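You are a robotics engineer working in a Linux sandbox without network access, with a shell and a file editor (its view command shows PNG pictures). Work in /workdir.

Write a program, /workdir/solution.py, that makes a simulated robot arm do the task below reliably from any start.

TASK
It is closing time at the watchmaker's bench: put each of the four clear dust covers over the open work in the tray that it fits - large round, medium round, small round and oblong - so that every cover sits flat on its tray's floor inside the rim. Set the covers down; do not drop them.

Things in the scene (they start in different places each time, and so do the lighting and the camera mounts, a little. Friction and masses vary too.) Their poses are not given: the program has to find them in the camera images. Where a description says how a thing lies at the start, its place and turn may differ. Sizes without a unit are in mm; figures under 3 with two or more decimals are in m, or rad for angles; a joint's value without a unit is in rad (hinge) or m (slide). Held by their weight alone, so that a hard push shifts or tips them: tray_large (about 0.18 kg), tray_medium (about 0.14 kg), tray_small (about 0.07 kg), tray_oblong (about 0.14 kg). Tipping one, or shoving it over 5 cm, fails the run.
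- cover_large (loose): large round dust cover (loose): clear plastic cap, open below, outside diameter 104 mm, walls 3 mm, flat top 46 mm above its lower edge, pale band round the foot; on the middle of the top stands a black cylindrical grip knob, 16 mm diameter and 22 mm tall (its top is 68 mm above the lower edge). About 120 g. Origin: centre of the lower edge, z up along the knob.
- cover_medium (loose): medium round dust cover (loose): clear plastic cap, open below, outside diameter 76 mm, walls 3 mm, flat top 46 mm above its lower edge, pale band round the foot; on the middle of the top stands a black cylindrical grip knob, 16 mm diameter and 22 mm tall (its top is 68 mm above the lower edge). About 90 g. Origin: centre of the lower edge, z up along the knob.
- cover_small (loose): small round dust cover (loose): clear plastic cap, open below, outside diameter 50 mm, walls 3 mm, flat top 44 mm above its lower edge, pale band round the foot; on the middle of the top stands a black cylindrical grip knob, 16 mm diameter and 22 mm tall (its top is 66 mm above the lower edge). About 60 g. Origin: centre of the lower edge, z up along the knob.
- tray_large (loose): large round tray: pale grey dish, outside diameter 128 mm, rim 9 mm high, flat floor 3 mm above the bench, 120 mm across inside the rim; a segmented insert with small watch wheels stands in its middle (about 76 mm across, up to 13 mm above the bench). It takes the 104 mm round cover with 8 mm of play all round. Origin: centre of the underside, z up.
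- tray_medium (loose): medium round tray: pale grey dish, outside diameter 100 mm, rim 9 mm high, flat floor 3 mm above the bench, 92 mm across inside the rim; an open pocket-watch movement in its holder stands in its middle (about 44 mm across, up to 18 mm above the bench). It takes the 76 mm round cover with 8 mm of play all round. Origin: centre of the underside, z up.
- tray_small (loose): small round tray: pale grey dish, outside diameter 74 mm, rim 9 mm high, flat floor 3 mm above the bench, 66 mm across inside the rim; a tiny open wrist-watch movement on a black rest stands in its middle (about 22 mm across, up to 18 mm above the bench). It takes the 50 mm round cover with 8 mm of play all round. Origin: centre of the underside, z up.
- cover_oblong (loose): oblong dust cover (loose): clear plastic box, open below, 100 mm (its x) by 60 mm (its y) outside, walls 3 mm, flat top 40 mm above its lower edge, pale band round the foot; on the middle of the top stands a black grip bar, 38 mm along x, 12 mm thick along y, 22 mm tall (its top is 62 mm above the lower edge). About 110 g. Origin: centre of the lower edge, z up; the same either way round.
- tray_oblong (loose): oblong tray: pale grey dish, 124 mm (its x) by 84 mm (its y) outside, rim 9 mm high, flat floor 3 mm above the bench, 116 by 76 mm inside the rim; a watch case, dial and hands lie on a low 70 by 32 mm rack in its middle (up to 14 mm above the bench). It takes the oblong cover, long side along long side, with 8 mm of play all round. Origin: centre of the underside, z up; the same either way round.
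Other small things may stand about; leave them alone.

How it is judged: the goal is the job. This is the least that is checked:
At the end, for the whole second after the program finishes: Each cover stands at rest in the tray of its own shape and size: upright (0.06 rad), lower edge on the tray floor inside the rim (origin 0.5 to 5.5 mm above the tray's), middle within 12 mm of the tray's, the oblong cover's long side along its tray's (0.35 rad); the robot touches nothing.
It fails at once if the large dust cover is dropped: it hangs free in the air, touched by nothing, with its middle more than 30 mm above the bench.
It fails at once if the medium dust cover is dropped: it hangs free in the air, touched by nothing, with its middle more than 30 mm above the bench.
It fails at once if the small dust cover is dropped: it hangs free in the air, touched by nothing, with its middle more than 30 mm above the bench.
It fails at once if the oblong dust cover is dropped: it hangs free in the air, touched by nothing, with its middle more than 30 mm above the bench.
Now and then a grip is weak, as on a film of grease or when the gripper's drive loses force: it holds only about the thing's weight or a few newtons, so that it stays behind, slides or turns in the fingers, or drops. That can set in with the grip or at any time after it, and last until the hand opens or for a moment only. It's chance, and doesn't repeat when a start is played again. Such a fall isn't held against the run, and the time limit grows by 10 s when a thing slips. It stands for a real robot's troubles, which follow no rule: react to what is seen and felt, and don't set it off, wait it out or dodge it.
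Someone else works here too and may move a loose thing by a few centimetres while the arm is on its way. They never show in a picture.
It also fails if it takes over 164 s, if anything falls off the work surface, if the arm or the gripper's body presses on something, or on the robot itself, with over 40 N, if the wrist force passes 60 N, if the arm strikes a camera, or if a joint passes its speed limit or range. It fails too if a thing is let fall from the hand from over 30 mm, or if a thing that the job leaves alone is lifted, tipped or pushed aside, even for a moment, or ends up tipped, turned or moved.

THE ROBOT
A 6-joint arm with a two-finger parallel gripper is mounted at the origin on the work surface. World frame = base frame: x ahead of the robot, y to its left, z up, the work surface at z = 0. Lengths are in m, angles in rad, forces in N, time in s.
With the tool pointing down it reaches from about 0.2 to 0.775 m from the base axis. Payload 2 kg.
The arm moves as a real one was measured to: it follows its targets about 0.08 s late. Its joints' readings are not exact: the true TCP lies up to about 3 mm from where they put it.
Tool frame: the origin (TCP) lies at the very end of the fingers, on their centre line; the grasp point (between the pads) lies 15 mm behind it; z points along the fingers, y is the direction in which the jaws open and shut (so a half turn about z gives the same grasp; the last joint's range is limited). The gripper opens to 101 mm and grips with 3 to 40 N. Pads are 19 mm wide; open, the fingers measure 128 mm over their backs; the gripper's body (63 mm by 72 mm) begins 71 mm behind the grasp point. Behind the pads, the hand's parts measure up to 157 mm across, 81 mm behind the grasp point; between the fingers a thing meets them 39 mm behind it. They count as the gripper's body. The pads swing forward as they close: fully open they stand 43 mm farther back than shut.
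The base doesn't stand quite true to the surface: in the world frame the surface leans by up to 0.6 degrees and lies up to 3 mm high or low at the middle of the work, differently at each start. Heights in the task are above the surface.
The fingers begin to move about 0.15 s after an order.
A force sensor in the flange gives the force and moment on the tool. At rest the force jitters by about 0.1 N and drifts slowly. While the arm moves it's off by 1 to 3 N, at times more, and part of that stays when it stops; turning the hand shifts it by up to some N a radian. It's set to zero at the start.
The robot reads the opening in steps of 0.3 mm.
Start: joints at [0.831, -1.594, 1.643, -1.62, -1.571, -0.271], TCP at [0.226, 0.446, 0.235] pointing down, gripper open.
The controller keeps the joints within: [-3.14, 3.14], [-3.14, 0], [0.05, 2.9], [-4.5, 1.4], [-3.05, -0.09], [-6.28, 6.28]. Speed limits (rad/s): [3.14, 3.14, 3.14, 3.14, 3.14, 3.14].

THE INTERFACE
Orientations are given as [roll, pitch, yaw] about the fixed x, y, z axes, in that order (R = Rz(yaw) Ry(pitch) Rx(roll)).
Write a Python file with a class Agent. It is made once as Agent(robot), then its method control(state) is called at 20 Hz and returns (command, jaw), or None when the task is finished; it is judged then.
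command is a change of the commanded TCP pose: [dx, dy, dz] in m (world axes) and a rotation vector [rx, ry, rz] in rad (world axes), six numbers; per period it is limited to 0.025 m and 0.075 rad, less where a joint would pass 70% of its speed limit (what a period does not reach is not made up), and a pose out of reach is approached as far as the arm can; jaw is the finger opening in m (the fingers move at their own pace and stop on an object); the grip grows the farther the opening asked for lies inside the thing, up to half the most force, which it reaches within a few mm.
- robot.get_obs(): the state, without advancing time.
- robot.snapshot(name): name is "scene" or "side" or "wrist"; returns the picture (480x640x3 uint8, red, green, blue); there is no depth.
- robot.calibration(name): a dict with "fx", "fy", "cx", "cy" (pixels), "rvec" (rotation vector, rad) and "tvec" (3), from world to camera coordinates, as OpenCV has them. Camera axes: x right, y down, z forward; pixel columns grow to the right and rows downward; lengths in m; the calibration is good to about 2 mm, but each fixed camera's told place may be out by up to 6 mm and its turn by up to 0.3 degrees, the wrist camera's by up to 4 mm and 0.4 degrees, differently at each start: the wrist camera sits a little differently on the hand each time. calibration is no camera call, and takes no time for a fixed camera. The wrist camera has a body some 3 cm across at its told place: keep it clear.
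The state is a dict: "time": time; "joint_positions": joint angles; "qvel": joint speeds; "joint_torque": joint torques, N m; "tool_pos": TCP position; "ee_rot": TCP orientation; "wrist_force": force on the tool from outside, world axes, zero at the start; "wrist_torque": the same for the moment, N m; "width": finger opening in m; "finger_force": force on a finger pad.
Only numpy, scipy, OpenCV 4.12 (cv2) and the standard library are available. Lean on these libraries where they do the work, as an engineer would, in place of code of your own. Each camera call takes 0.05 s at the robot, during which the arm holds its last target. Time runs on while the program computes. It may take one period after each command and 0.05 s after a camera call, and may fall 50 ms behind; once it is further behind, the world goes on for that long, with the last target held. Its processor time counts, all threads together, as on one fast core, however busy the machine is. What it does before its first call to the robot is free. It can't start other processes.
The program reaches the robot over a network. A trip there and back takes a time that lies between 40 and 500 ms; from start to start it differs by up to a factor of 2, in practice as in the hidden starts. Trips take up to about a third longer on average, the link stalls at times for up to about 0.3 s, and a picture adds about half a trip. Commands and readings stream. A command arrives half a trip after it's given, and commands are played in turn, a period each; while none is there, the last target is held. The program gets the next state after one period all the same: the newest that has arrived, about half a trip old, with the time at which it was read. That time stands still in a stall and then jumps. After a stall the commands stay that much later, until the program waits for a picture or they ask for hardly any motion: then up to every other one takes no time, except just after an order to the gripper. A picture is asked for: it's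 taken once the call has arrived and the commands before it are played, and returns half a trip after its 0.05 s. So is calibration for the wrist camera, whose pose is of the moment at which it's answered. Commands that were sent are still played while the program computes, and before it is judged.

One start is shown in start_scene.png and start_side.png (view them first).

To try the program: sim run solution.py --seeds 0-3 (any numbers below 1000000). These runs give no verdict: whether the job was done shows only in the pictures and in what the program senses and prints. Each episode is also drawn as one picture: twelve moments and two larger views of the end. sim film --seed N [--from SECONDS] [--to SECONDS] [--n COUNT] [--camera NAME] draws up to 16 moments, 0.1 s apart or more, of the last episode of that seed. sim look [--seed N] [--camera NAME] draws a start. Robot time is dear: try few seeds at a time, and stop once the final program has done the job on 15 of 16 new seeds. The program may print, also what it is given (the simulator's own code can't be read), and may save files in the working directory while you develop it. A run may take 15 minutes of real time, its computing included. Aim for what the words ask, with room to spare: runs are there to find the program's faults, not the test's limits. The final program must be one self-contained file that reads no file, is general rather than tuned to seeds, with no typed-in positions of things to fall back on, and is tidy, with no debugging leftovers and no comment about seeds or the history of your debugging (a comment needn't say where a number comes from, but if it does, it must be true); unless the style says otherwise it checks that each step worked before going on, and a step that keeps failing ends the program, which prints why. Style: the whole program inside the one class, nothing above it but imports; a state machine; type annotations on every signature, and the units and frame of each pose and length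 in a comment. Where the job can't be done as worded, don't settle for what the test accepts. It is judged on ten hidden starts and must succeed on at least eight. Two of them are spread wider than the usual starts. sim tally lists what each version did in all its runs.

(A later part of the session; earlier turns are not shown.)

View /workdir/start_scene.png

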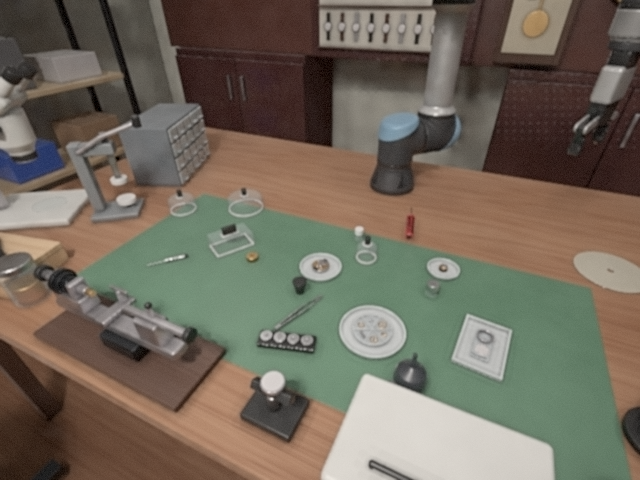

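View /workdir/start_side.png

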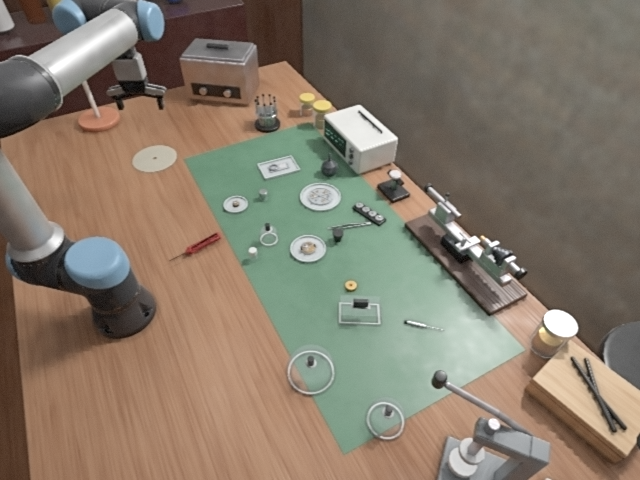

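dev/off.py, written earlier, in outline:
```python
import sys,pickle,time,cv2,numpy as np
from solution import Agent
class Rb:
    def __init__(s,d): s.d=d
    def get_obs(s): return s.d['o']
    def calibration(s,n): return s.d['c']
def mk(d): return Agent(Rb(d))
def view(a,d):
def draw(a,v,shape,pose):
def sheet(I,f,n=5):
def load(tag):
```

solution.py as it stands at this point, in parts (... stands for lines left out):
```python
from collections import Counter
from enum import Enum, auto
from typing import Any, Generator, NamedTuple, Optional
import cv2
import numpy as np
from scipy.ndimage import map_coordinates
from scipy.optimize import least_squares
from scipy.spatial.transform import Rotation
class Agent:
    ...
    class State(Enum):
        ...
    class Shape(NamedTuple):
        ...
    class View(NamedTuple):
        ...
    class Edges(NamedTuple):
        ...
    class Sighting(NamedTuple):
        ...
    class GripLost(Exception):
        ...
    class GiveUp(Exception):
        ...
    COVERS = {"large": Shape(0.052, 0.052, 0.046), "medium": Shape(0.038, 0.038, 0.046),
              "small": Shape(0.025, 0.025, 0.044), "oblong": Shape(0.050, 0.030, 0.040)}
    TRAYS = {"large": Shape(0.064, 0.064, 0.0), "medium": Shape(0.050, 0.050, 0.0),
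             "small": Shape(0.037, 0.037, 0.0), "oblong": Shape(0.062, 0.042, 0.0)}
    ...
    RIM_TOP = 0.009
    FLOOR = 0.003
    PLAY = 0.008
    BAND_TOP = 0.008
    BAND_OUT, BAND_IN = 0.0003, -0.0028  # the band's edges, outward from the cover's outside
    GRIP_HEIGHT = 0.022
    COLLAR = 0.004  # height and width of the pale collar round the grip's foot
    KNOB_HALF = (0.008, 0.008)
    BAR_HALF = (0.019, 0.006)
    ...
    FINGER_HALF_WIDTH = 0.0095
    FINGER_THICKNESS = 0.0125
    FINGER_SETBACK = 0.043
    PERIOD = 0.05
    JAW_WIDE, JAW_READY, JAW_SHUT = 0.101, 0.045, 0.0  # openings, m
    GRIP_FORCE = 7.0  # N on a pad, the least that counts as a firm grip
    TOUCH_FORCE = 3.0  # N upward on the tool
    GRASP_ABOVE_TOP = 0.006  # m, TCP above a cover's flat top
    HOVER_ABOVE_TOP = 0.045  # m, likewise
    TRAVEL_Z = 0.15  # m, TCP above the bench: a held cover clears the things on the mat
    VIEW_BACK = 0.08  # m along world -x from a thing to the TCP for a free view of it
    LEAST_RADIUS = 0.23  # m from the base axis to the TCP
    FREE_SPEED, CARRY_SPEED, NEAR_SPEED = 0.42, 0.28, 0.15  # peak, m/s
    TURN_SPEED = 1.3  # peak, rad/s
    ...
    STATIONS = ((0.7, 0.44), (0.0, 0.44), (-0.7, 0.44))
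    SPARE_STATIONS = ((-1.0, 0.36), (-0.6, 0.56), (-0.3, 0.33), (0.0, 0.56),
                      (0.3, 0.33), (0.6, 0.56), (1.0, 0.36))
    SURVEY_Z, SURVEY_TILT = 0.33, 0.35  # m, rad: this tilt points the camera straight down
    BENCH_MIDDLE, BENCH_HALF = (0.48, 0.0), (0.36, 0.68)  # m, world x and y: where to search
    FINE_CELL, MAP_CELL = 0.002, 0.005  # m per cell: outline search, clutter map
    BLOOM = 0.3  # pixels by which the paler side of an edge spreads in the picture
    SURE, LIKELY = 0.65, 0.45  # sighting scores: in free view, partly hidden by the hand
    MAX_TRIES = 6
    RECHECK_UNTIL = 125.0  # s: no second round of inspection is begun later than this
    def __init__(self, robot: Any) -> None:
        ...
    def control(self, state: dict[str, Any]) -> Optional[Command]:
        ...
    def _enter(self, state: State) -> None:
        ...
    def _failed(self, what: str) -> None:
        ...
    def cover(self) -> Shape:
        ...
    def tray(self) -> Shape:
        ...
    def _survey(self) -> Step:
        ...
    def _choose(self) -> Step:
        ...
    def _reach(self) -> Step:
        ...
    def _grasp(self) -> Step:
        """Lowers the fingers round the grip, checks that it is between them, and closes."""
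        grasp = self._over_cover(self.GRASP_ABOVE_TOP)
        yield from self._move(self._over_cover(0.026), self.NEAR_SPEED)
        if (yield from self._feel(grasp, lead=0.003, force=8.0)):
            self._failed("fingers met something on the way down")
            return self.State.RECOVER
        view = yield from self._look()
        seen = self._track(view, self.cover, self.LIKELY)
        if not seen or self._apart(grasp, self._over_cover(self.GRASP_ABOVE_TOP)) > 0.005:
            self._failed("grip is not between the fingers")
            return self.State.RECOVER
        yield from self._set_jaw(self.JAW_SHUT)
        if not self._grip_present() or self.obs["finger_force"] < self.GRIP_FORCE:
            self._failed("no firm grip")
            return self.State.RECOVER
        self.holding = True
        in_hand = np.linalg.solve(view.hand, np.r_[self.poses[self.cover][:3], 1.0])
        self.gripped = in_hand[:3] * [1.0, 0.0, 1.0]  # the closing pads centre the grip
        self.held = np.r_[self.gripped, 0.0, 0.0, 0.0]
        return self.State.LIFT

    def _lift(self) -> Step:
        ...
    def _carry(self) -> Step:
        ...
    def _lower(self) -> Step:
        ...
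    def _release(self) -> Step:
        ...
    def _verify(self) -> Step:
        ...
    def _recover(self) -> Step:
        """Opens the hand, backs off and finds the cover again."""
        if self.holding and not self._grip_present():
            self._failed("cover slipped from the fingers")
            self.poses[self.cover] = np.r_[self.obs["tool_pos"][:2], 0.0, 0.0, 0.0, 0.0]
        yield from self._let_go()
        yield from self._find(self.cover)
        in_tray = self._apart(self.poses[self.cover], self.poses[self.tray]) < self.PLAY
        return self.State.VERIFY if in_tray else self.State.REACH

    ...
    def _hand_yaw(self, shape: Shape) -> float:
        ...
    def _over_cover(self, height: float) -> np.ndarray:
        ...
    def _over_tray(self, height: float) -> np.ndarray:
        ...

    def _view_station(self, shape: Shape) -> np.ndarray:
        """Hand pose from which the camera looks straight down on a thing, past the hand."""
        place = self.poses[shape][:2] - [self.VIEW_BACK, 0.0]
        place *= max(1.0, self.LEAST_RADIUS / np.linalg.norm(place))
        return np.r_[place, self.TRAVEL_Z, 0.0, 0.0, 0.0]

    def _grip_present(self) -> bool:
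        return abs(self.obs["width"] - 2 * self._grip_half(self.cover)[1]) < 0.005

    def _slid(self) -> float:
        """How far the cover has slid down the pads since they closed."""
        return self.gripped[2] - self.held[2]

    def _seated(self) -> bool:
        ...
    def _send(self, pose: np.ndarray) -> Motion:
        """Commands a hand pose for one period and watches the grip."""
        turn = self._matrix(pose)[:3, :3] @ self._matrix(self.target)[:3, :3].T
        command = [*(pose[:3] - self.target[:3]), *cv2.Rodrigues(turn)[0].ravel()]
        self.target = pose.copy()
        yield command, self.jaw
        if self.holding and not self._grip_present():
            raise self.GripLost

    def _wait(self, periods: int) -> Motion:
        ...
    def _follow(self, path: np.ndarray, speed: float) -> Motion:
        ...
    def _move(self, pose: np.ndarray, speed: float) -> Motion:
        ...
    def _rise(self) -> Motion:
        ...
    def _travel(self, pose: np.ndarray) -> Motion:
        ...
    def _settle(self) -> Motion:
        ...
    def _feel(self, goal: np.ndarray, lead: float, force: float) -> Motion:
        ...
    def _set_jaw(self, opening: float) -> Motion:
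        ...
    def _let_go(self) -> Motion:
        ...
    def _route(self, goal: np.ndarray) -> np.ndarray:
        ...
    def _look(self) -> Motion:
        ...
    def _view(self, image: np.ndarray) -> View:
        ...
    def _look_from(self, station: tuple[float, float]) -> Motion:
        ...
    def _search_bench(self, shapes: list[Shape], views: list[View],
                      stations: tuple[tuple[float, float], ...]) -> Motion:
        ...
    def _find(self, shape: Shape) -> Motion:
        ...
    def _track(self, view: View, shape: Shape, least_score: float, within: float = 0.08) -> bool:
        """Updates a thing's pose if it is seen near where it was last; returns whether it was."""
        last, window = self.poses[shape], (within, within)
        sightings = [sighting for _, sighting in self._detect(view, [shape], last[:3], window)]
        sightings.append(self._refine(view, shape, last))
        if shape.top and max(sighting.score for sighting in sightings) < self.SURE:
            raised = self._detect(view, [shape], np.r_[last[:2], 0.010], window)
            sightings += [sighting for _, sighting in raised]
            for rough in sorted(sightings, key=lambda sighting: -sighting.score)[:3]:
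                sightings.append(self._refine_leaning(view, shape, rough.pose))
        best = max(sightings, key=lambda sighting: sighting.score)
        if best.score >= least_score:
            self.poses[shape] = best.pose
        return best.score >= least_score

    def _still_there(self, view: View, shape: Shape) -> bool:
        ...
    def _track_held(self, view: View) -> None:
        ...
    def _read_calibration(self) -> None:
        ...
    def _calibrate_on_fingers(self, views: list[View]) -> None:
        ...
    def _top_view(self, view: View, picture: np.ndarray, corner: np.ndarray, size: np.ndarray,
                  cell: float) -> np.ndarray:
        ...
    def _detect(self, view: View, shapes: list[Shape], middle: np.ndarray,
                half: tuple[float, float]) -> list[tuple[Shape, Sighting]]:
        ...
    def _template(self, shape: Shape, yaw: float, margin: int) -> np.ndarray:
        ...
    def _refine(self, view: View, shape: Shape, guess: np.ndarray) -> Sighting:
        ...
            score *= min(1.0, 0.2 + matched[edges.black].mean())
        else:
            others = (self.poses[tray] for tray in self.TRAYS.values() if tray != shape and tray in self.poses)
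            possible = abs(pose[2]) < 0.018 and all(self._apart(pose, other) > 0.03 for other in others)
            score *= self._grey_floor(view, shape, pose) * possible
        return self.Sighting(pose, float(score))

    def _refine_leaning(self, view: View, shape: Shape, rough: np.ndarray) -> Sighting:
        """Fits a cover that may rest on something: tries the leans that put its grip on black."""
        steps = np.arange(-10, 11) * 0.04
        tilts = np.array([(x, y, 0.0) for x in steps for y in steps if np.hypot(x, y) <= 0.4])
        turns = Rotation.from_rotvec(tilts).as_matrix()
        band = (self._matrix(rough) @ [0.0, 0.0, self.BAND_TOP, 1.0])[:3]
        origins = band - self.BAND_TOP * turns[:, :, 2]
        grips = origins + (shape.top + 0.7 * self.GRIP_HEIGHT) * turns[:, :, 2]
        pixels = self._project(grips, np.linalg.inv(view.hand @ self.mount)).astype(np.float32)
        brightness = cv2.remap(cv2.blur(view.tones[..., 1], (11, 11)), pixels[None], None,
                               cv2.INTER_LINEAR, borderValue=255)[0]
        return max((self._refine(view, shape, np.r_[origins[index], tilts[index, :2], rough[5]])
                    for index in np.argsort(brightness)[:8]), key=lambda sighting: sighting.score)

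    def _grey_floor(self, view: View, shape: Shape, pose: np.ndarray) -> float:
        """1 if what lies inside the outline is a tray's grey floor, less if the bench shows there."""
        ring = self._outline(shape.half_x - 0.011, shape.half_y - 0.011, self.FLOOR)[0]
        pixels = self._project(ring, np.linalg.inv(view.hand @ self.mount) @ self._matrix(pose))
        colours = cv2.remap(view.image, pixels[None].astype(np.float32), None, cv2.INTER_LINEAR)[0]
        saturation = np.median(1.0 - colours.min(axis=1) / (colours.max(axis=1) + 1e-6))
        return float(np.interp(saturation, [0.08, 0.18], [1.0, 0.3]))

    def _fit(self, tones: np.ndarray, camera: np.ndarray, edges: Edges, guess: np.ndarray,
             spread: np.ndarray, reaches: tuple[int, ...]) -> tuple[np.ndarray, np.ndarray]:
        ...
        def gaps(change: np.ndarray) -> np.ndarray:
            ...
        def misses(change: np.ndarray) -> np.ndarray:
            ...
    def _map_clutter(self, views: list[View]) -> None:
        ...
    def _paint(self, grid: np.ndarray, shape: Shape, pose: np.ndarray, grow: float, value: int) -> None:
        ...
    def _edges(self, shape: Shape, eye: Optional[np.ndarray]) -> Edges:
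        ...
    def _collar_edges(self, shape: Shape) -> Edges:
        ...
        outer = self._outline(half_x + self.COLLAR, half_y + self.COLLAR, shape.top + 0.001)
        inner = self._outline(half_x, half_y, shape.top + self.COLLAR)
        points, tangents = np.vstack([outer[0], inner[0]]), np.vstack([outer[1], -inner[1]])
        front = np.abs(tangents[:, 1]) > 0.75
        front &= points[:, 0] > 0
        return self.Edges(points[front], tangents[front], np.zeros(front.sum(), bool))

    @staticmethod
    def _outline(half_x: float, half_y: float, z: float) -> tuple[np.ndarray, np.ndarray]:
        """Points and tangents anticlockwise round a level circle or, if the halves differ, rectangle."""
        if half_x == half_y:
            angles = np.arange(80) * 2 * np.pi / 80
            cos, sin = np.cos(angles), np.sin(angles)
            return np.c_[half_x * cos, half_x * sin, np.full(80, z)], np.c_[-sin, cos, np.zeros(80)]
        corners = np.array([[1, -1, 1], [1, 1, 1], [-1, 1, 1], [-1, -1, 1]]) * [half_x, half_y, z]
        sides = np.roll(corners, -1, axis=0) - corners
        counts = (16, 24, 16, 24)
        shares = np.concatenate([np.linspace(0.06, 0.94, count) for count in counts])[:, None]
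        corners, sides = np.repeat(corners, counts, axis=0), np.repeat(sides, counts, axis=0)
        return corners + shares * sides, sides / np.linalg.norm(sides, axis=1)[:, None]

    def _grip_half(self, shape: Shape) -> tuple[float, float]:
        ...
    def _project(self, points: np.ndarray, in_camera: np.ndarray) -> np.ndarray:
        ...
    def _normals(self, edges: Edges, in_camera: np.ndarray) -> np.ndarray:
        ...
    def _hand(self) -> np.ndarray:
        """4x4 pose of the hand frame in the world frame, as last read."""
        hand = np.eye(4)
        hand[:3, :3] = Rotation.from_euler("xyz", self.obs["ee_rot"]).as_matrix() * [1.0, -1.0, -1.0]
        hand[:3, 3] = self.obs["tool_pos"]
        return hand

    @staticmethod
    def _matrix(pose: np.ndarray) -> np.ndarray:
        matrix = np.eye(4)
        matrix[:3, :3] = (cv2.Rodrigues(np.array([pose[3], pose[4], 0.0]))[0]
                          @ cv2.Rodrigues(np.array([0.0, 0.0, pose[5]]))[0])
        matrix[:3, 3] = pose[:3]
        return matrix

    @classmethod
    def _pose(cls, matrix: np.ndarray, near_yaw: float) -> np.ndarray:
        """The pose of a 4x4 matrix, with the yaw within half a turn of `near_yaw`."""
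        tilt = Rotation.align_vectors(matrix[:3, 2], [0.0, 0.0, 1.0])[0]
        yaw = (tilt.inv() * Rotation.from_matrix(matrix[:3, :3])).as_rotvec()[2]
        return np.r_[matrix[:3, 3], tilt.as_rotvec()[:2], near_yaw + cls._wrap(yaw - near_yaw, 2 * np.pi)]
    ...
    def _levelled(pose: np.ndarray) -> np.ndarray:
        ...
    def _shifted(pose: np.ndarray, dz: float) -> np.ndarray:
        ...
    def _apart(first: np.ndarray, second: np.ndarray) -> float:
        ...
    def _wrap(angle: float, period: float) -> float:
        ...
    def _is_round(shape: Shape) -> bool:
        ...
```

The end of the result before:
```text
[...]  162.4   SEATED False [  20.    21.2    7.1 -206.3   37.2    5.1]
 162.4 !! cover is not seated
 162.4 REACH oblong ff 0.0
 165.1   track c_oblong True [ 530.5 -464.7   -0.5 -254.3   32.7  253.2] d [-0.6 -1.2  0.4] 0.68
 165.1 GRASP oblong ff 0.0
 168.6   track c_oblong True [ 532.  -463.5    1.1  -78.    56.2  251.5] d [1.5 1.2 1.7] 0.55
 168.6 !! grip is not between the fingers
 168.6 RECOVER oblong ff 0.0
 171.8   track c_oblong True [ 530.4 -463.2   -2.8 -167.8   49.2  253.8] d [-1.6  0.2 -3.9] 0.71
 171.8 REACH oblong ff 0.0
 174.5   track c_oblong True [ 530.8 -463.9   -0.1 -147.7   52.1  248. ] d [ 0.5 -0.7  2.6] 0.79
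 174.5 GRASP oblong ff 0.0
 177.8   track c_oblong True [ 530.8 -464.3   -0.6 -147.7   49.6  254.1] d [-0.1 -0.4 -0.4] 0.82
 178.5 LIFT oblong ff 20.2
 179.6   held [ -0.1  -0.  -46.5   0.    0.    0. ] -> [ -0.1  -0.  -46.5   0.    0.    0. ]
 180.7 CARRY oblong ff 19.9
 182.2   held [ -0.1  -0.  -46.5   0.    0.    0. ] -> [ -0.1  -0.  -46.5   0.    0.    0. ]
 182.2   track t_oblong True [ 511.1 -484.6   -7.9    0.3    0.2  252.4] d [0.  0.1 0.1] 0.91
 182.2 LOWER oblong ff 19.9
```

```bash
cd /workdir; python3 - <<'E'
s=open('solution.py').read()
def rep(a,b):
    global s
    assert a in s,a
    s=s.replace(a,b)
rep("""        if shape.top and max(sighting.score for sighting in sightings) < self.SURE:
""","""        best = max(sightings, key=lambda sighting: sighting.score)
        if shape.top and (best.score < self.SURE or self._leans(best.pose)):
""")
rep("""    @staticmethod
    def _levelled(pose: np.ndarray) -> np.ndarray:
        \"\"\"The pose without its tilt if that is too small to be told from measuring error.\"\"\"
        return pose if np.hypot(pose[3], pose[4]) > 0.06 else pose * [1, 1, 1, 0, 0, 1]
""","""    @staticmethod
    def _leans(pose: np.ndarray) -> bool:
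        \"\"\"Whether a pose tilts by more than measuring error would explain.\"\"\"
        return bool(np.hypot(pose[3], pose[4]) > 0.06)

    @classmethod
    def _levelled(cls, pose: np.ndarray) -> np.ndarray:
        return pose if cls._leans(pose) else pose * [1, 1, 1, 0, 0, 1]
""")
rep("""        if self.holding and not self._grip_present():
            raise""","""        if self.holding and self._fingers_met():
            raise""")
rep("        if self.holding and not self._grip_present():\n            self._failed","        if self.holding and self._fingers_met():\n            self._failed")
rep("""    def _grip_present(self) -> bool:
        return abs(self.obs["width"] - 2 * self._grip_half(self.cover)[1]) < 0.005
""","""    def _fingers_met(self) -> bool:
        return self.obs["width"] < 0.005
""")
rep("""        if not self._grip_present() or self.obs["finger_force"] < self.GRIP_FORCE:
""","""        misfit = abs(self.obs["width"] - 2 * self._grip_half(self.cover)[1])
        if misfit > 0.004 or self.obs["finger_force"] < self.GRIP_FORCE:
""")
a=s.index("    def _refine_leaning");b=s.index("    def _grey_floor")
s=s[:a]+'''    def _refine_leaning(self, view: View, shape: Shape, rough: np.ndarray) -> Sighting:
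        """Fits a cover that may rest on something: tries the leans that put its grip on black."""
        steps = np.arange(-14, 15) * 0.03
        tilts = np.array([(x, y, 0.0) for x in steps for y in steps if np.hypot(x, y) <= 0.42])
        turns = (Rotation.from_rotvec(tilts) * Rotation.from_euler("z", rough[5])).as_matrix()
        band = (self._matrix(rough) @ [0.0, 0.0, self.BAND_TOP, 1.0])[:3]
        origins = band - self.BAND_TOP * turns[:, :, 2]
        half_x, half_y = 0.8 * np.array(self._grip_half(shape))
        grip = np.vstack([self._outline(half_x, half_y, shape.top + height)[0][::5]
                          for height in (self.COLLAR + 0.002, self.GRIP_HEIGHT)])
        points = grip @ turns.transpose(0, 2, 1) + origins[:, None]
        pixels = self._project(points.reshape(-1, 3), np.linalg.inv(view.hand @ self.mount))
        brightness = cv2.remap(view.tones, pixels.reshape(len(tilts), -1, 2).astype(np.float32), None,
                               cv2.INTER_LINEAR, borderValue=(255, 255))[..., 1].mean(axis=1)
        return max((self._refine(view, shape, np.r_[origins[index], tilts[index, :2], rough[5]])
                    for index in np.argsort(brightness)[:5]), key=lambda sighting: sighting.score)

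'''+s[b:]
open('solution.py','w').write(s)
E
cat > dev/lean.py <<'E'
from off import *
I=[]
for d in load('b513ad'):
    if d['state'] in('VERIFY','REACH','GRASP','RECOVER') and (d['o']['time']>160 or 120<d['o']['time']<127 or 80<d['o']['time']<87):
        a,v=restore(d);a.poses[a.cover]=np.r_[a.poses[a.cover][:2]+[.02,-.02],0,0,0,0];t=time.process_time();r=a._track(v,a.cover,.45);print(d['state'],d['name'],r,a.poses[a.cover]*1e3,round(a._refine(v,a.cover,a.poses[a.cover]).score,2),round(time.process_time()-t,2));I.append(draw(a,v,a.cover,a.poses[a.cover]))
sheet(I,'a.png',4)
E
python3 dev/lean.py
```

View /workdir/a.png

```text
VERIFY small True [645.8 189.7   2.9  31.1  22.4   0. ] 0.87 0.06
REACH small True [646.  190.    5.3  31.1  11.3  -0. ] 0.77 0.05
GRASP small True [646.3 190.1   6.   30.2  14.4   0. ] 0.72 0.05
VERIFY medium True [448.5 346.5   4.6   5.6 -60.1  -0. ] 0.96 0.19
REACH medium True [449.  346.5   6.3   6.  -63.4   0. ] 0.89 0.22
GRASP medium True [449.3 346.5   6.7   6.4 -62.5  -0. ] 0.78 0.21
VERIFY oblong True [ 531.  -463.2   -2.8 -153.5   57.1  254.1] 0.71 0.31
REACH oblong True [ 531.3 -463.6    0.6 -145.5   49.1  246.9] 0.8 0.37
GRASP oblong True [ 531.1 -464.4   -0.1 -148.5   46.9  253.2] 0.79 0.35
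RECOVER oblong True [ 530.4 -463.4   -2.5 -196.5   41.4  254.2] 0.71 0.34
REACH oblong True [ 530.9 -463.9   -0.1 -147.5   52.   248.1] 0.77 0.37
GRASP oblong True [ 530.9 -464.3   -0.5 -146.6   49.3  254. ] 0.82 0.4
```

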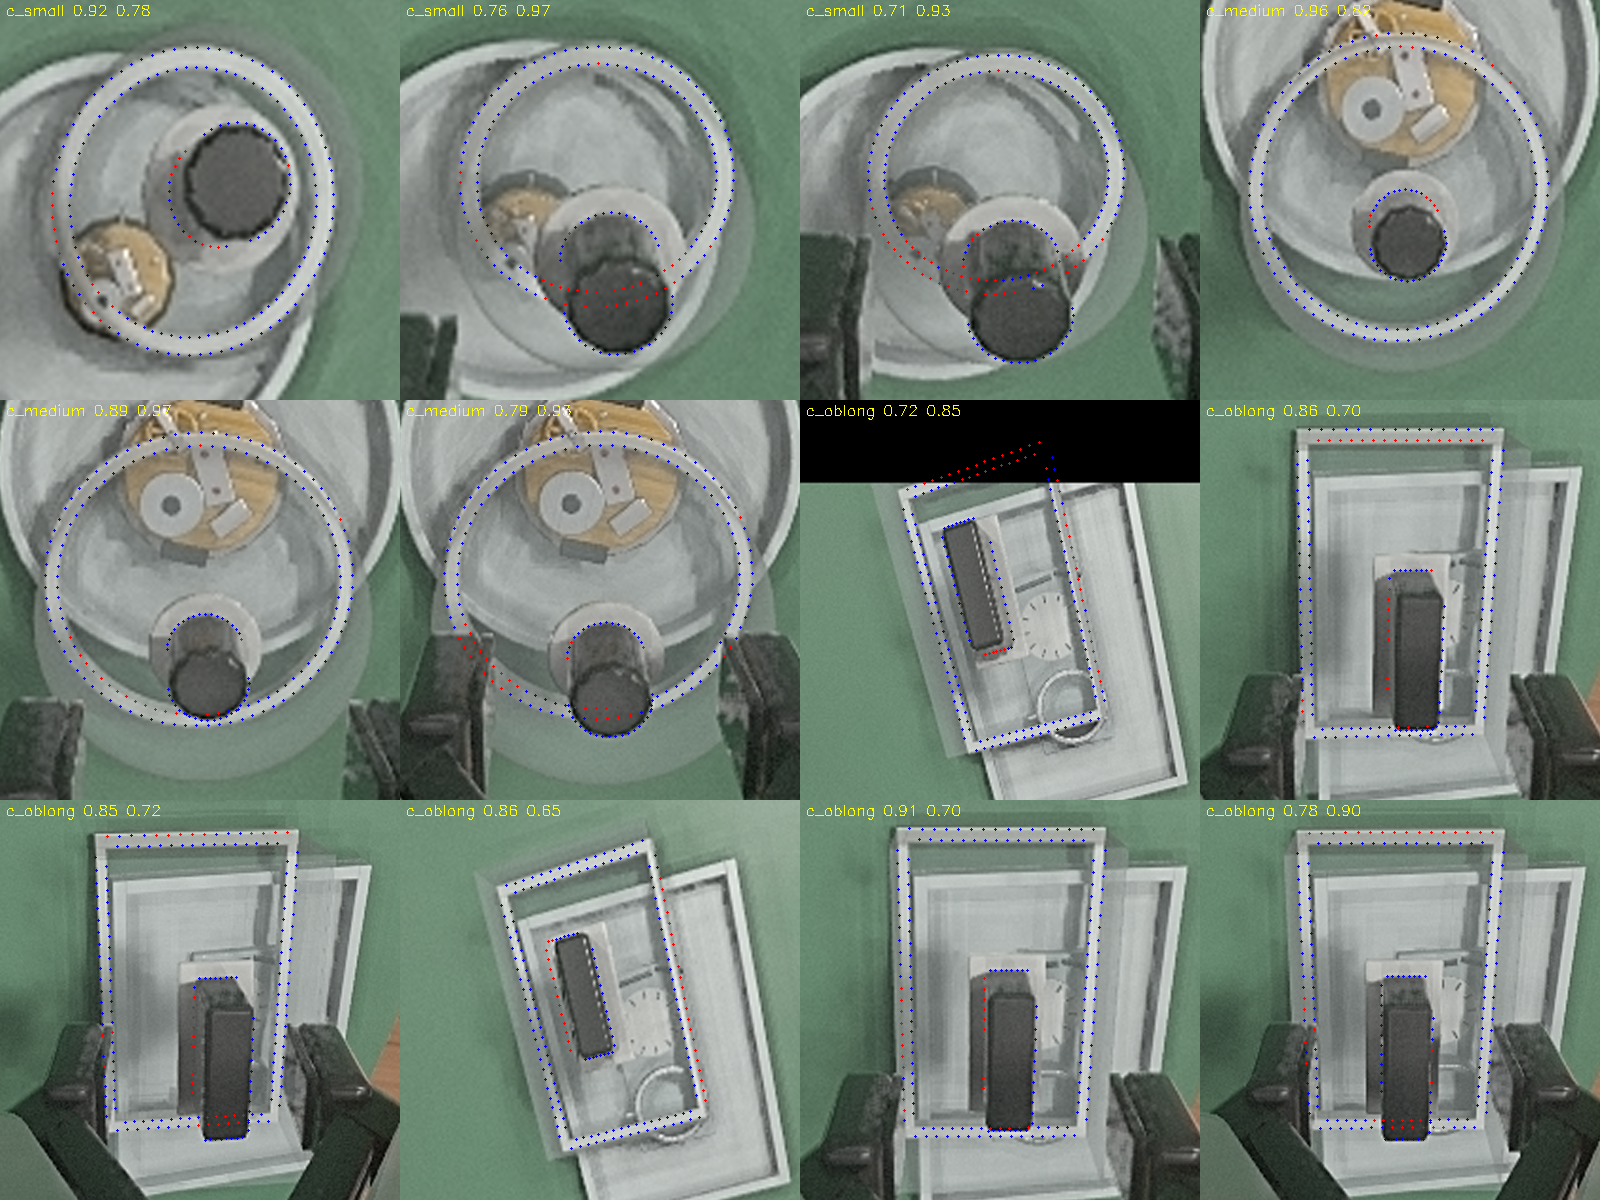

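```bash
cd /workdir; sed -n 60,440p solution.py; awk 'length>112{print FILENAME": "FNR}' solution.py; wc -l solution.py; python3 -m pyflakes solution.py
```

```text
    class GiveUp(Exception):
        """A step keeps failing."""

    Command = tuple[list[float], float]  # TCP step (m and rad, world axes) and jaw opening (m)
    Motion = Generator[Command, None, Any]
    Step = Generator[Command, None, State]

    COVERS = {"large": Shape(0.052, 0.052, 0.046), "medium": Shape(0.038, 0.038, 0.046),
              "small": Shape(0.025, 0.025, 0.044), "oblong": Shape(0.050, 0.030, 0.040)}
    TRAYS = {"large": Shape(0.064, 0.064, 0.0), "medium": Shape(0.050, 0.050, 0.0),
             "small": Shape(0.037, 0.037, 0.0), "oblong": Shape(0.062, 0.042, 0.0)}

    # Details of the things; m, in their own frames.
    RIM_TOP = 0.009
    FLOOR = 0.003
    PLAY = 0.008
    BAND_TOP = 0.008
    BAND_OUT, BAND_IN = 0.0003, -0.0028  # the band's edges, outward from the cover's outside
    GRIP_HEIGHT = 0.022
    COLLAR = 0.004  # height and width of the pale collar round the grip's foot
    KNOB_HALF = (0.008, 0.008)
    BAR_HALF = (0.019, 0.006)

    # The fully open fingers; m, hand frame.
    FINGER_HALF_WIDTH = 0.0095
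    FINGER_THICKNESS = 0.0125
    FINGER_SETBACK = 0.043

    PERIOD = 0.05
    JAW_WIDE, JAW_READY, JAW_SHUT = 0.101, 0.045, 0.0  # openings, m
    GRIP_FORCE = 7.0  # N on a pad, the least that counts as a firm grip
    TOUCH_FORCE = 3.0  # N upward on the tool
    GRASP_ABOVE_TOP = 0.006  # m, TCP above a cover's flat top
    HOVER_ABOVE_TOP = 0.045  # m, likewise
    TRAVEL_Z = 0.15  # m, TCP above the bench: a held cover clears the things on the mat
    VIEW_BACK = 0.08  # m along world -x from a thing to the TCP for a free view of it
    LEAST_RADIUS = 0.23  # m from the base axis to the TCP
    FREE_SPEED, CARRY_SPEED, NEAR_SPEED = 0.42, 0.28, 0.15  # peak, m/s
    TURN_SPEED = 1.3  # peak, rad/s

    # Survey stations as (bearing, radius) of the TCP about the base; rad, m.
    STATIONS = ((0.7, 0.44), (0.0, 0.44), (-0.7, 0.44))
    SPARE_STATIONS = ((-1.0, 0.36), (-0.6, 0.56), (-0.3, 0.33), (0.0, 0.56),
                      (0.3, 0.33), (0.6, 0.56), (1.0, 0.36))
    SURVEY_Z, SURVEY_TILT = 0.33, 0.35  # m, rad: this tilt points the camera straight down
    BENCH_MIDDLE, BENCH_HALF = (0.48, 0.0), (0.36, 0.68)  # m, world x and y: where to search
    FINE_CELL, MAP_CELL = 0.002, 0.005  # m per cell: outline search, clutter map

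    BLOOM = 0.3  # pixels by which the paler side of an edge spreads in the picture
    SURE, LIKELY = 0.65, 0.45  # sighting scores: in free view, partly hidden by the hand
    MAX_TRIES = 6
    RECHECK_UNTIL = 125.0  # s: no second round of inspection is begun later than this

    def __init__(self, robot: Any) -> None:
        self.robot = robot
        self.obs = robot.get_obs()
        self.target = self._pose(self._hand(), 0.0)  # commanded pose of the hand
        self.jaw = self.JAW_WIDE
        self.intrinsics = np.eye(3)
        self.mount = np.eye(4)  # camera frame in the hand frame
        self._read_calibration()

        self.poses: dict[Agent.Shape, np.ndarray] = {}  # last seen poses of covers and trays
        self.clutter = np.zeros((1, 1), np.uint8)  # top view of the bench: 1 where something lies
        self.to_place = list(self.COVERS)
        self.to_recheck: list[str] = []
        self.name = self.to_place[0]  # the pair being worked on
        self.gripped = np.zeros(3)  # the cover's origin in the hand frame as the fingers closed
        self.held = np.zeros(6)  # the cover's pose in the hand frame now
        self.holding = False
        self.tries: Counter = Counter()

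        self.state = self.State.SURVEY
        self.handlers = {
            self.State.SURVEY: self._survey, self.State.CHOOSE: self._choose,
            self.State.REACH: self._reach, self.State.GRASP: self._grasp,
            self.State.LIFT: self._lift, self.State.CARRY: self._carry,
            self.State.LOWER: self._lower, self.State.RELEASE: self._release,
            self.State.VERIFY: self._verify, self.State.RECOVER: self._recover}
        self.step = self._survey()

    def control(self, state: dict[str, Any]) -> Optional[Command]:
        """Runs the current state's handler for one period; a handler returns the next state."""
        self.obs = state
        while self.state is not self.State.DONE:
            try:
                return next(self.step)
            except StopIteration as finished:
                self._enter(finished.value)
            except self.GripLost:
                self._enter(self.State.RECOVER)
            except self.GiveUp as reason:
                print(f"Stopped in {self.state.name}: {reason}")
                self._enter(self.State.DONE)
        return None

    def _enter(self, state: State) -> None:
        self.state = state
        if state is not self.State.DONE:
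            self.step = self.handlers[state]()

    def _failed(self, what: str) -> None:
        """Reports a failed step and gives up if it has failed too often."""
        what = f"{self.name}: {what}"
        self.tries[what] += 1
        if self.tries[what] >= self.MAX_TRIES:
            raise self.GiveUp(f"{what}, {self.MAX_TRIES} times")
        print(f"{self.obs['time']:.1f} s, {what}")

    @property
    def cover(self) -> Shape:
        return self.COVERS[self.name]

    @property
    def tray(self) -> Shape:
        return self.TRAYS[self.name]

    # ------------------------------------------------------------------ states

    def _survey(self) -> Step:
        """Finds the camera's true mount, every cover and tray, and the clutter."""
        views = []
        for station in self.STATIONS:
            views.append((yield from self._look_from(station)))
        self._calibrate_on_fingers(views)
        self.jaw = self.JAW_READY
        shapes = [*self.COVERS.values(), *self.TRAYS.values()]
        yield from self._search_bench(shapes, views, self.SPARE_STATIONS)
        self._map_clutter(views)
        return self.State.CHOOSE

    def _choose(self) -> Step:
        """Takes the nearest cover still to place; then inspects the earlier ones once more."""
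        yield from self._rise()
        if self.to_place:
            self.name = min(self.to_place, key=lambda name: self._apart(
                self.poses[self.COVERS[name]], self.target))
            return self.State.REACH
        self.to_recheck = [name for name in self.to_recheck if name != self.name]
        if self.to_recheck and self.obs["time"] < self.RECHECK_UNTIL:
            self.name = min(self.to_recheck, key=lambda name: self._apart(
                self.poses[self.TRAYS[name]], self.target))
            return self.State.VERIFY
        print("All four covers were seen seated in their trays.")
        return self.State.DONE

    def _reach(self) -> Step:
        """Hovers over the cover's grip and checks that the cover is still there."""
        self.jaw = self.JAW_READY
        hover = self._over_cover(self.HOVER_ABOVE_TOP)
        yield from self._travel(hover)
        view = yield from self._look()
        if not self._track(view, self.cover, self.LIKELY):
            self._failed("cover not seen below the hand")
            yield from self._find(self.cover)
            return self.State.REACH
        if self._apart(hover, self._over_cover(self.HOVER_ABOVE_TOP)) > 0.008:
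            self._failed("cover has moved")
            return self.State.REACH
        return self.State.GRASP

    def _grasp(self) -> Step:
        """Lowers the fingers round the grip, checks that it is between them, and closes."""
        grasp = self._over_cover(self.GRASP_ABOVE_TOP)
        yield from self._move(self._over_cover(0.026), self.NEAR_SPEED)
        if (yield from self._feel(grasp, lead=0.003, force=8.0)):
            self._failed("fingers met something on the way down")
            return self.State.RECOVER
        view = yield from self._look()
        seen = self._track(view, self.cover, self.LIKELY)
        if not seen or self._apart(grasp, self._over_cover(self.GRASP_ABOVE_TOP)) > 0.005:
            self._failed("grip is not between the fingers")
            return self.State.RECOVER
        yield from self._set_jaw(self.JAW_SHUT)
        misfit = abs(self.obs["width"] - 2 * self._grip_half(self.cover)[1])
        if misfit > 0.004 or self.obs["finger_force"] < self.GRIP_FORCE:
            self._failed("no firm grip")
            return self.State.RECOVER
        self.holding = True
        in_hand = np.linalg.solve(view.hand, np.r_[self.poses[self.cover][:3], 1.0])
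        self.gripped = in_hand[:3] * [1.0, 0.0, 1.0]  # the closing pads centre the grip
        self.held = np.r_[self.gripped, 0.0, 0.0, 0.0]
        return self.State.LIFT

    def _lift(self) -> Step:
        """Lifts the cover a little, checks that it came along, and takes it up."""
        start = self.target.copy()
        yield from self._move(self._shifted(start, dz=0.010), self.NEAR_SPEED)
        self._track_held((yield from self._look()))
        if self._slid() > 0.0035 or self.obs["finger_force"] < self.GRIP_FORCE:
            self._failed("cover slides in the fingers")
            yield from self._feel(start, lead=0.0015, force=self.TOUCH_FORCE)
            return self.State.RECOVER
        yield from self._rise()
        return self.State.CARRY

    def _carry(self) -> Step:
        """Carries the cover to where both it and its tray are in free view, and measures both."""
        station = self._view_station(self.tray)
        yield from self._rise()
        yield from self._follow(self._route(station), self.CARRY_SPEED)
        view = yield from self._look()
        self._track_held(view)
        if not self._track(view, self.tray, self.LIKELY):
            self._failed("tray not seen")
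            yield from self._find(self.tray)
            return self.State.CARRY
        if self._apart(station, self._view_station(self.tray)) > 0.015:
            self._failed("tray has moved")
            return self.State.CARRY
        return self.State.LOWER

    def _lower(self) -> Step:
        """Brings the cover over the work, checks the tray again, and feels for its floor."""
        hover = self._over_tray(0.028)
        yield from self._travel(hover)
        view = yield from self._look()
        if not self._still_there(view, self.tray):
            self._failed("tray is not below the cover")
            return self.State.CARRY
        yield from self._move(self._over_tray(0.018), self.NEAR_SPEED)
        touched = yield from self._feel(self._over_tray(0.001), lead=0.0025, force=4.0)
        if not touched:
            deepest = self._over_tray(-0.014 - max(0.0, self._slid()))  # a weak grip gives way first
            touched = yield from self._feel(deepest, lead=0.0013, force=self.TOUCH_FORCE)
        view = yield from self._look()
        if not touched or not self._still_there(view, self.tray):
            self._failed("cover did not come down on the tray's floor")
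            return self.State.CARRY
        return self.State.RELEASE

    def _release(self) -> Step:
        """Lets go of the standing cover and draws the fingers straight back."""
        self.poses[self.cover] = self._pose(self._hand() @ self._matrix(self.held), 0.0)
        yield from self._let_go()
        return self.State.VERIFY

    def _verify(self) -> Step:
        """Checks from above that the cover stands inside its tray's rim."""
        yield from self._travel(self._view_station(self.tray))
        view = yield from self._look()
        for shape in (self.tray, self.cover):
            if not self._track(view, shape, self.LIKELY):
                self._failed("cover or tray not seen for inspection")
                yield from self._find(shape)
                return self.State.VERIFY
        if not self._seated():
            self._failed("cover is not seated")
            return self.State.REACH
        if self.name in self.to_place:
            self.to_place.remove(self.name)
            self.to_recheck.append(self.name)
        return self.State.CHOOSE

    def _recover(self) -> Step:
        """Opens the hand, backs off and finds the cover again."""
        if self.holding and self._fingers_met():
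            self._failed("cover slipped from the fingers")
            self.poses[self.cover] = np.r_[self.obs["tool_pos"][:2], 0.0, 0.0, 0.0, 0.0]
        yield from self._let_go()
        yield from self._find(self.cover)
        in_tray = self._apart(self.poses[self.cover], self.poses[self.tray]) < self.PLAY
        return self.State.VERIFY if in_tray else self.State.REACH

    # ------------------------------------------------------------------ goals and checks

    def _hand_yaw(self, shape: Shape) -> float:
        """World yaw of the hand over a thing; keeps the camera off the tools at the bench's ends."""
        pose = self.poses[shape]
        if self._is_round(shape):
            return 0.0
        wanted = -1.2 * np.clip(pose[1] / 0.5, -1.0, 1.0) ** 3
        return wanted + self._wrap(pose[5] - wanted, np.pi)

    def _over_cover(self, height: float) -> np.ndarray:
        """Hand pose on the cover's axis, the TCP `height` above the cover's flat top."""
        pose = self.poses[self.cover].copy()
        pose[:3] = (self._matrix(pose) @ [0.0, 0.0, self.cover.top + height, 1.0])[:3]
        pose[5] = self._hand_yaw(self.cover)
        return self._levelled(pose)

    def _over_tray(self, height: float) -> np.ndarray:
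        """Hand pose that holds the cover's lower edge level, `height` above the tray's floor."""
        yaw = self._hand_yaw(self.tray)
        goal = np.r_[self.poses[self.tray][:3] + [0.0, 0.0, self.FLOOR + height], 0.0, 0.0, yaw]
        held = self._matrix(self._levelled(self.held))
        return self._pose(self._matrix(goal) @ np.linalg.inv(held), yaw)

    def _view_station(self, shape: Shape) -> np.ndarray:
        """Hand pose from which the camera looks straight down on a thing, past the hand."""
        place = self.poses[shape][:2] - [self.VIEW_BACK, 0.0]
        place *= max(1.0, self.LEAST_RADIUS / np.linalg.norm(place))
        return np.r_[place, self.TRAVEL_Z, 0.0, 0.0, 0.0]

    def _fingers_met(self) -> bool:
        return self.obs["width"] < 0.005

    def _slid(self) -> float:
        """How far the cover has slid down the pads since they closed."""
        return self.gripped[2] - self.held[2]

    def _seated(self) -> bool:
        """Whether the cover's whole lower edge is inside the rim and down on the floor."""
        relative = np.linalg.inv(self._matrix(self.poses[self.tray])) @ self._matrix(self.poses[self.cover])
        edge = self._outline(self.cover.half_x, self.cover.half_y, 0.0)[0]
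        edge = edge @ relative[:3, :3].T + relative[:3, 3]
        if self._is_round(self.cover):
            off_centre = np.hypot(edge[:, 0], edge[:, 1]).max() - self.cover.half_x
        else:
            off_centre = (np.abs(edge[:, :2]) - self.cover[:2]).max()
        upright = relative[2, 2] > np.cos(0.06)
        return bool(off_centre < self.PLAY - 0.001 and upright and relative[2, 3] < self.RIM_TOP)

    # ------------------------------------------------------------------ motion

    def _send(self, pose: np.ndarray) -> Motion:
        """Commands a hand pose for one period and watches the grip."""
        turn = self._matrix(pose)[:3, :3] @ self._matrix(self.target)[:3, :3].T
        command = [*(pose[:3] - self.target[:3]), *cv2.Rodrigues(turn)[0].ravel()]
        self.target = pose.copy()
        yield command, self.jaw
        if self.holding and self._fingers_met():
            raise self.GripLost

    def _wait(self, periods: int) -> Motion:
        for _ in range(periods):
            yield from self._send(self.target)

    def _follow(self, path: np.ndarray, speed: float) -> Motion:
        """Moves through a row of hand poses, starting and stopping smoothly."""
        path = np.vstack([self.target, path])
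        legs = np.diff(path, axis=0)
        times = np.maximum(np.linalg.norm(legs[:, :3], axis=1) / speed,
                           np.linalg.norm(legs[:, 3:], axis=1) / self.TURN_SPEED)
        times = np.r_[0.0, np.cumsum(times)]
        if times[-1] < 1e-4:
            return
        ramp = int(np.clip(np.ceil(times[-1] / self.PERIOD) + 2, 4, 9))
        cruise = max(0, int(np.ceil(times[-1] / self.PERIOD)) - ramp)
        rise = np.sin((np.arange(ramp) + 0.5) / ramp * np.pi / 2) ** 2
        progress = np.cumsum(np.r_[rise, np.ones(cruise), rise[::-1]])
        for moment in progress / progress[-1] * times[-1]:
            yield from self._send(np.array([np.interp(moment, times, axis) for axis in path.T]))

    def _move(self, pose: np.ndarray, speed: float) -> Motion:
        yield from self._follow(pose[None], speed)

    def _rise(self) -> Motion:
        """Goes straight up to the travelling height."""
        if self.target[2] < self.TRAVEL_Z:
            speed = self.NEAR_SPEED if self.holding else self.FREE_SPEED
            yield from self._move(self._shifted(self.target, self.TRAVEL_Z - self.target[2]), speed)

    def _travel(self, pose: np.ndarray) -> Motion:
        """Goes up, across and down to a hand pose."""
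        yield from self._rise()
        above = self._shifted(pose, max(0.0, self.TRAVEL_Z - pose[2]))
        yield from self._move(above, self.CARRY_SPEED if self.holding else self.FREE_SPEED)
        yield from self._move(pose, self.NEAR_SPEED)

    def _settle(self) -> Motion:
        """Waits until the readings show the arm at its target, or standing short of it."""
        resting_since = self.obs["time"]
        while True:
            error = np.abs(self._pose(self._hand(), self.target[5]) - self.target)
            if np.abs(self.obs["qvel"]).max() > 0.01:
                resting_since = self.obs["time"]
            elif error[:3].max() < 0.0005 and error[3:].max() < 0.002:
                return
            elif self.obs["time"] - resting_since > 1.0:
                self.target = self._pose(self._hand(), self.target[5])
                return
            yield from self._wait(1)

    def _feel(self, goal: np.ndarray, lead: float, force: float) -> Motion:
        """Creeps to a hand pose; returns True, with the push eased, if it touches on the way.

        The target never runs more than `lead` ahead of the last reading, which bounds the
        contact force whatever the delay on the link.
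        """
        yield from self._settle()
solution.py: 670
902 solution.py
```

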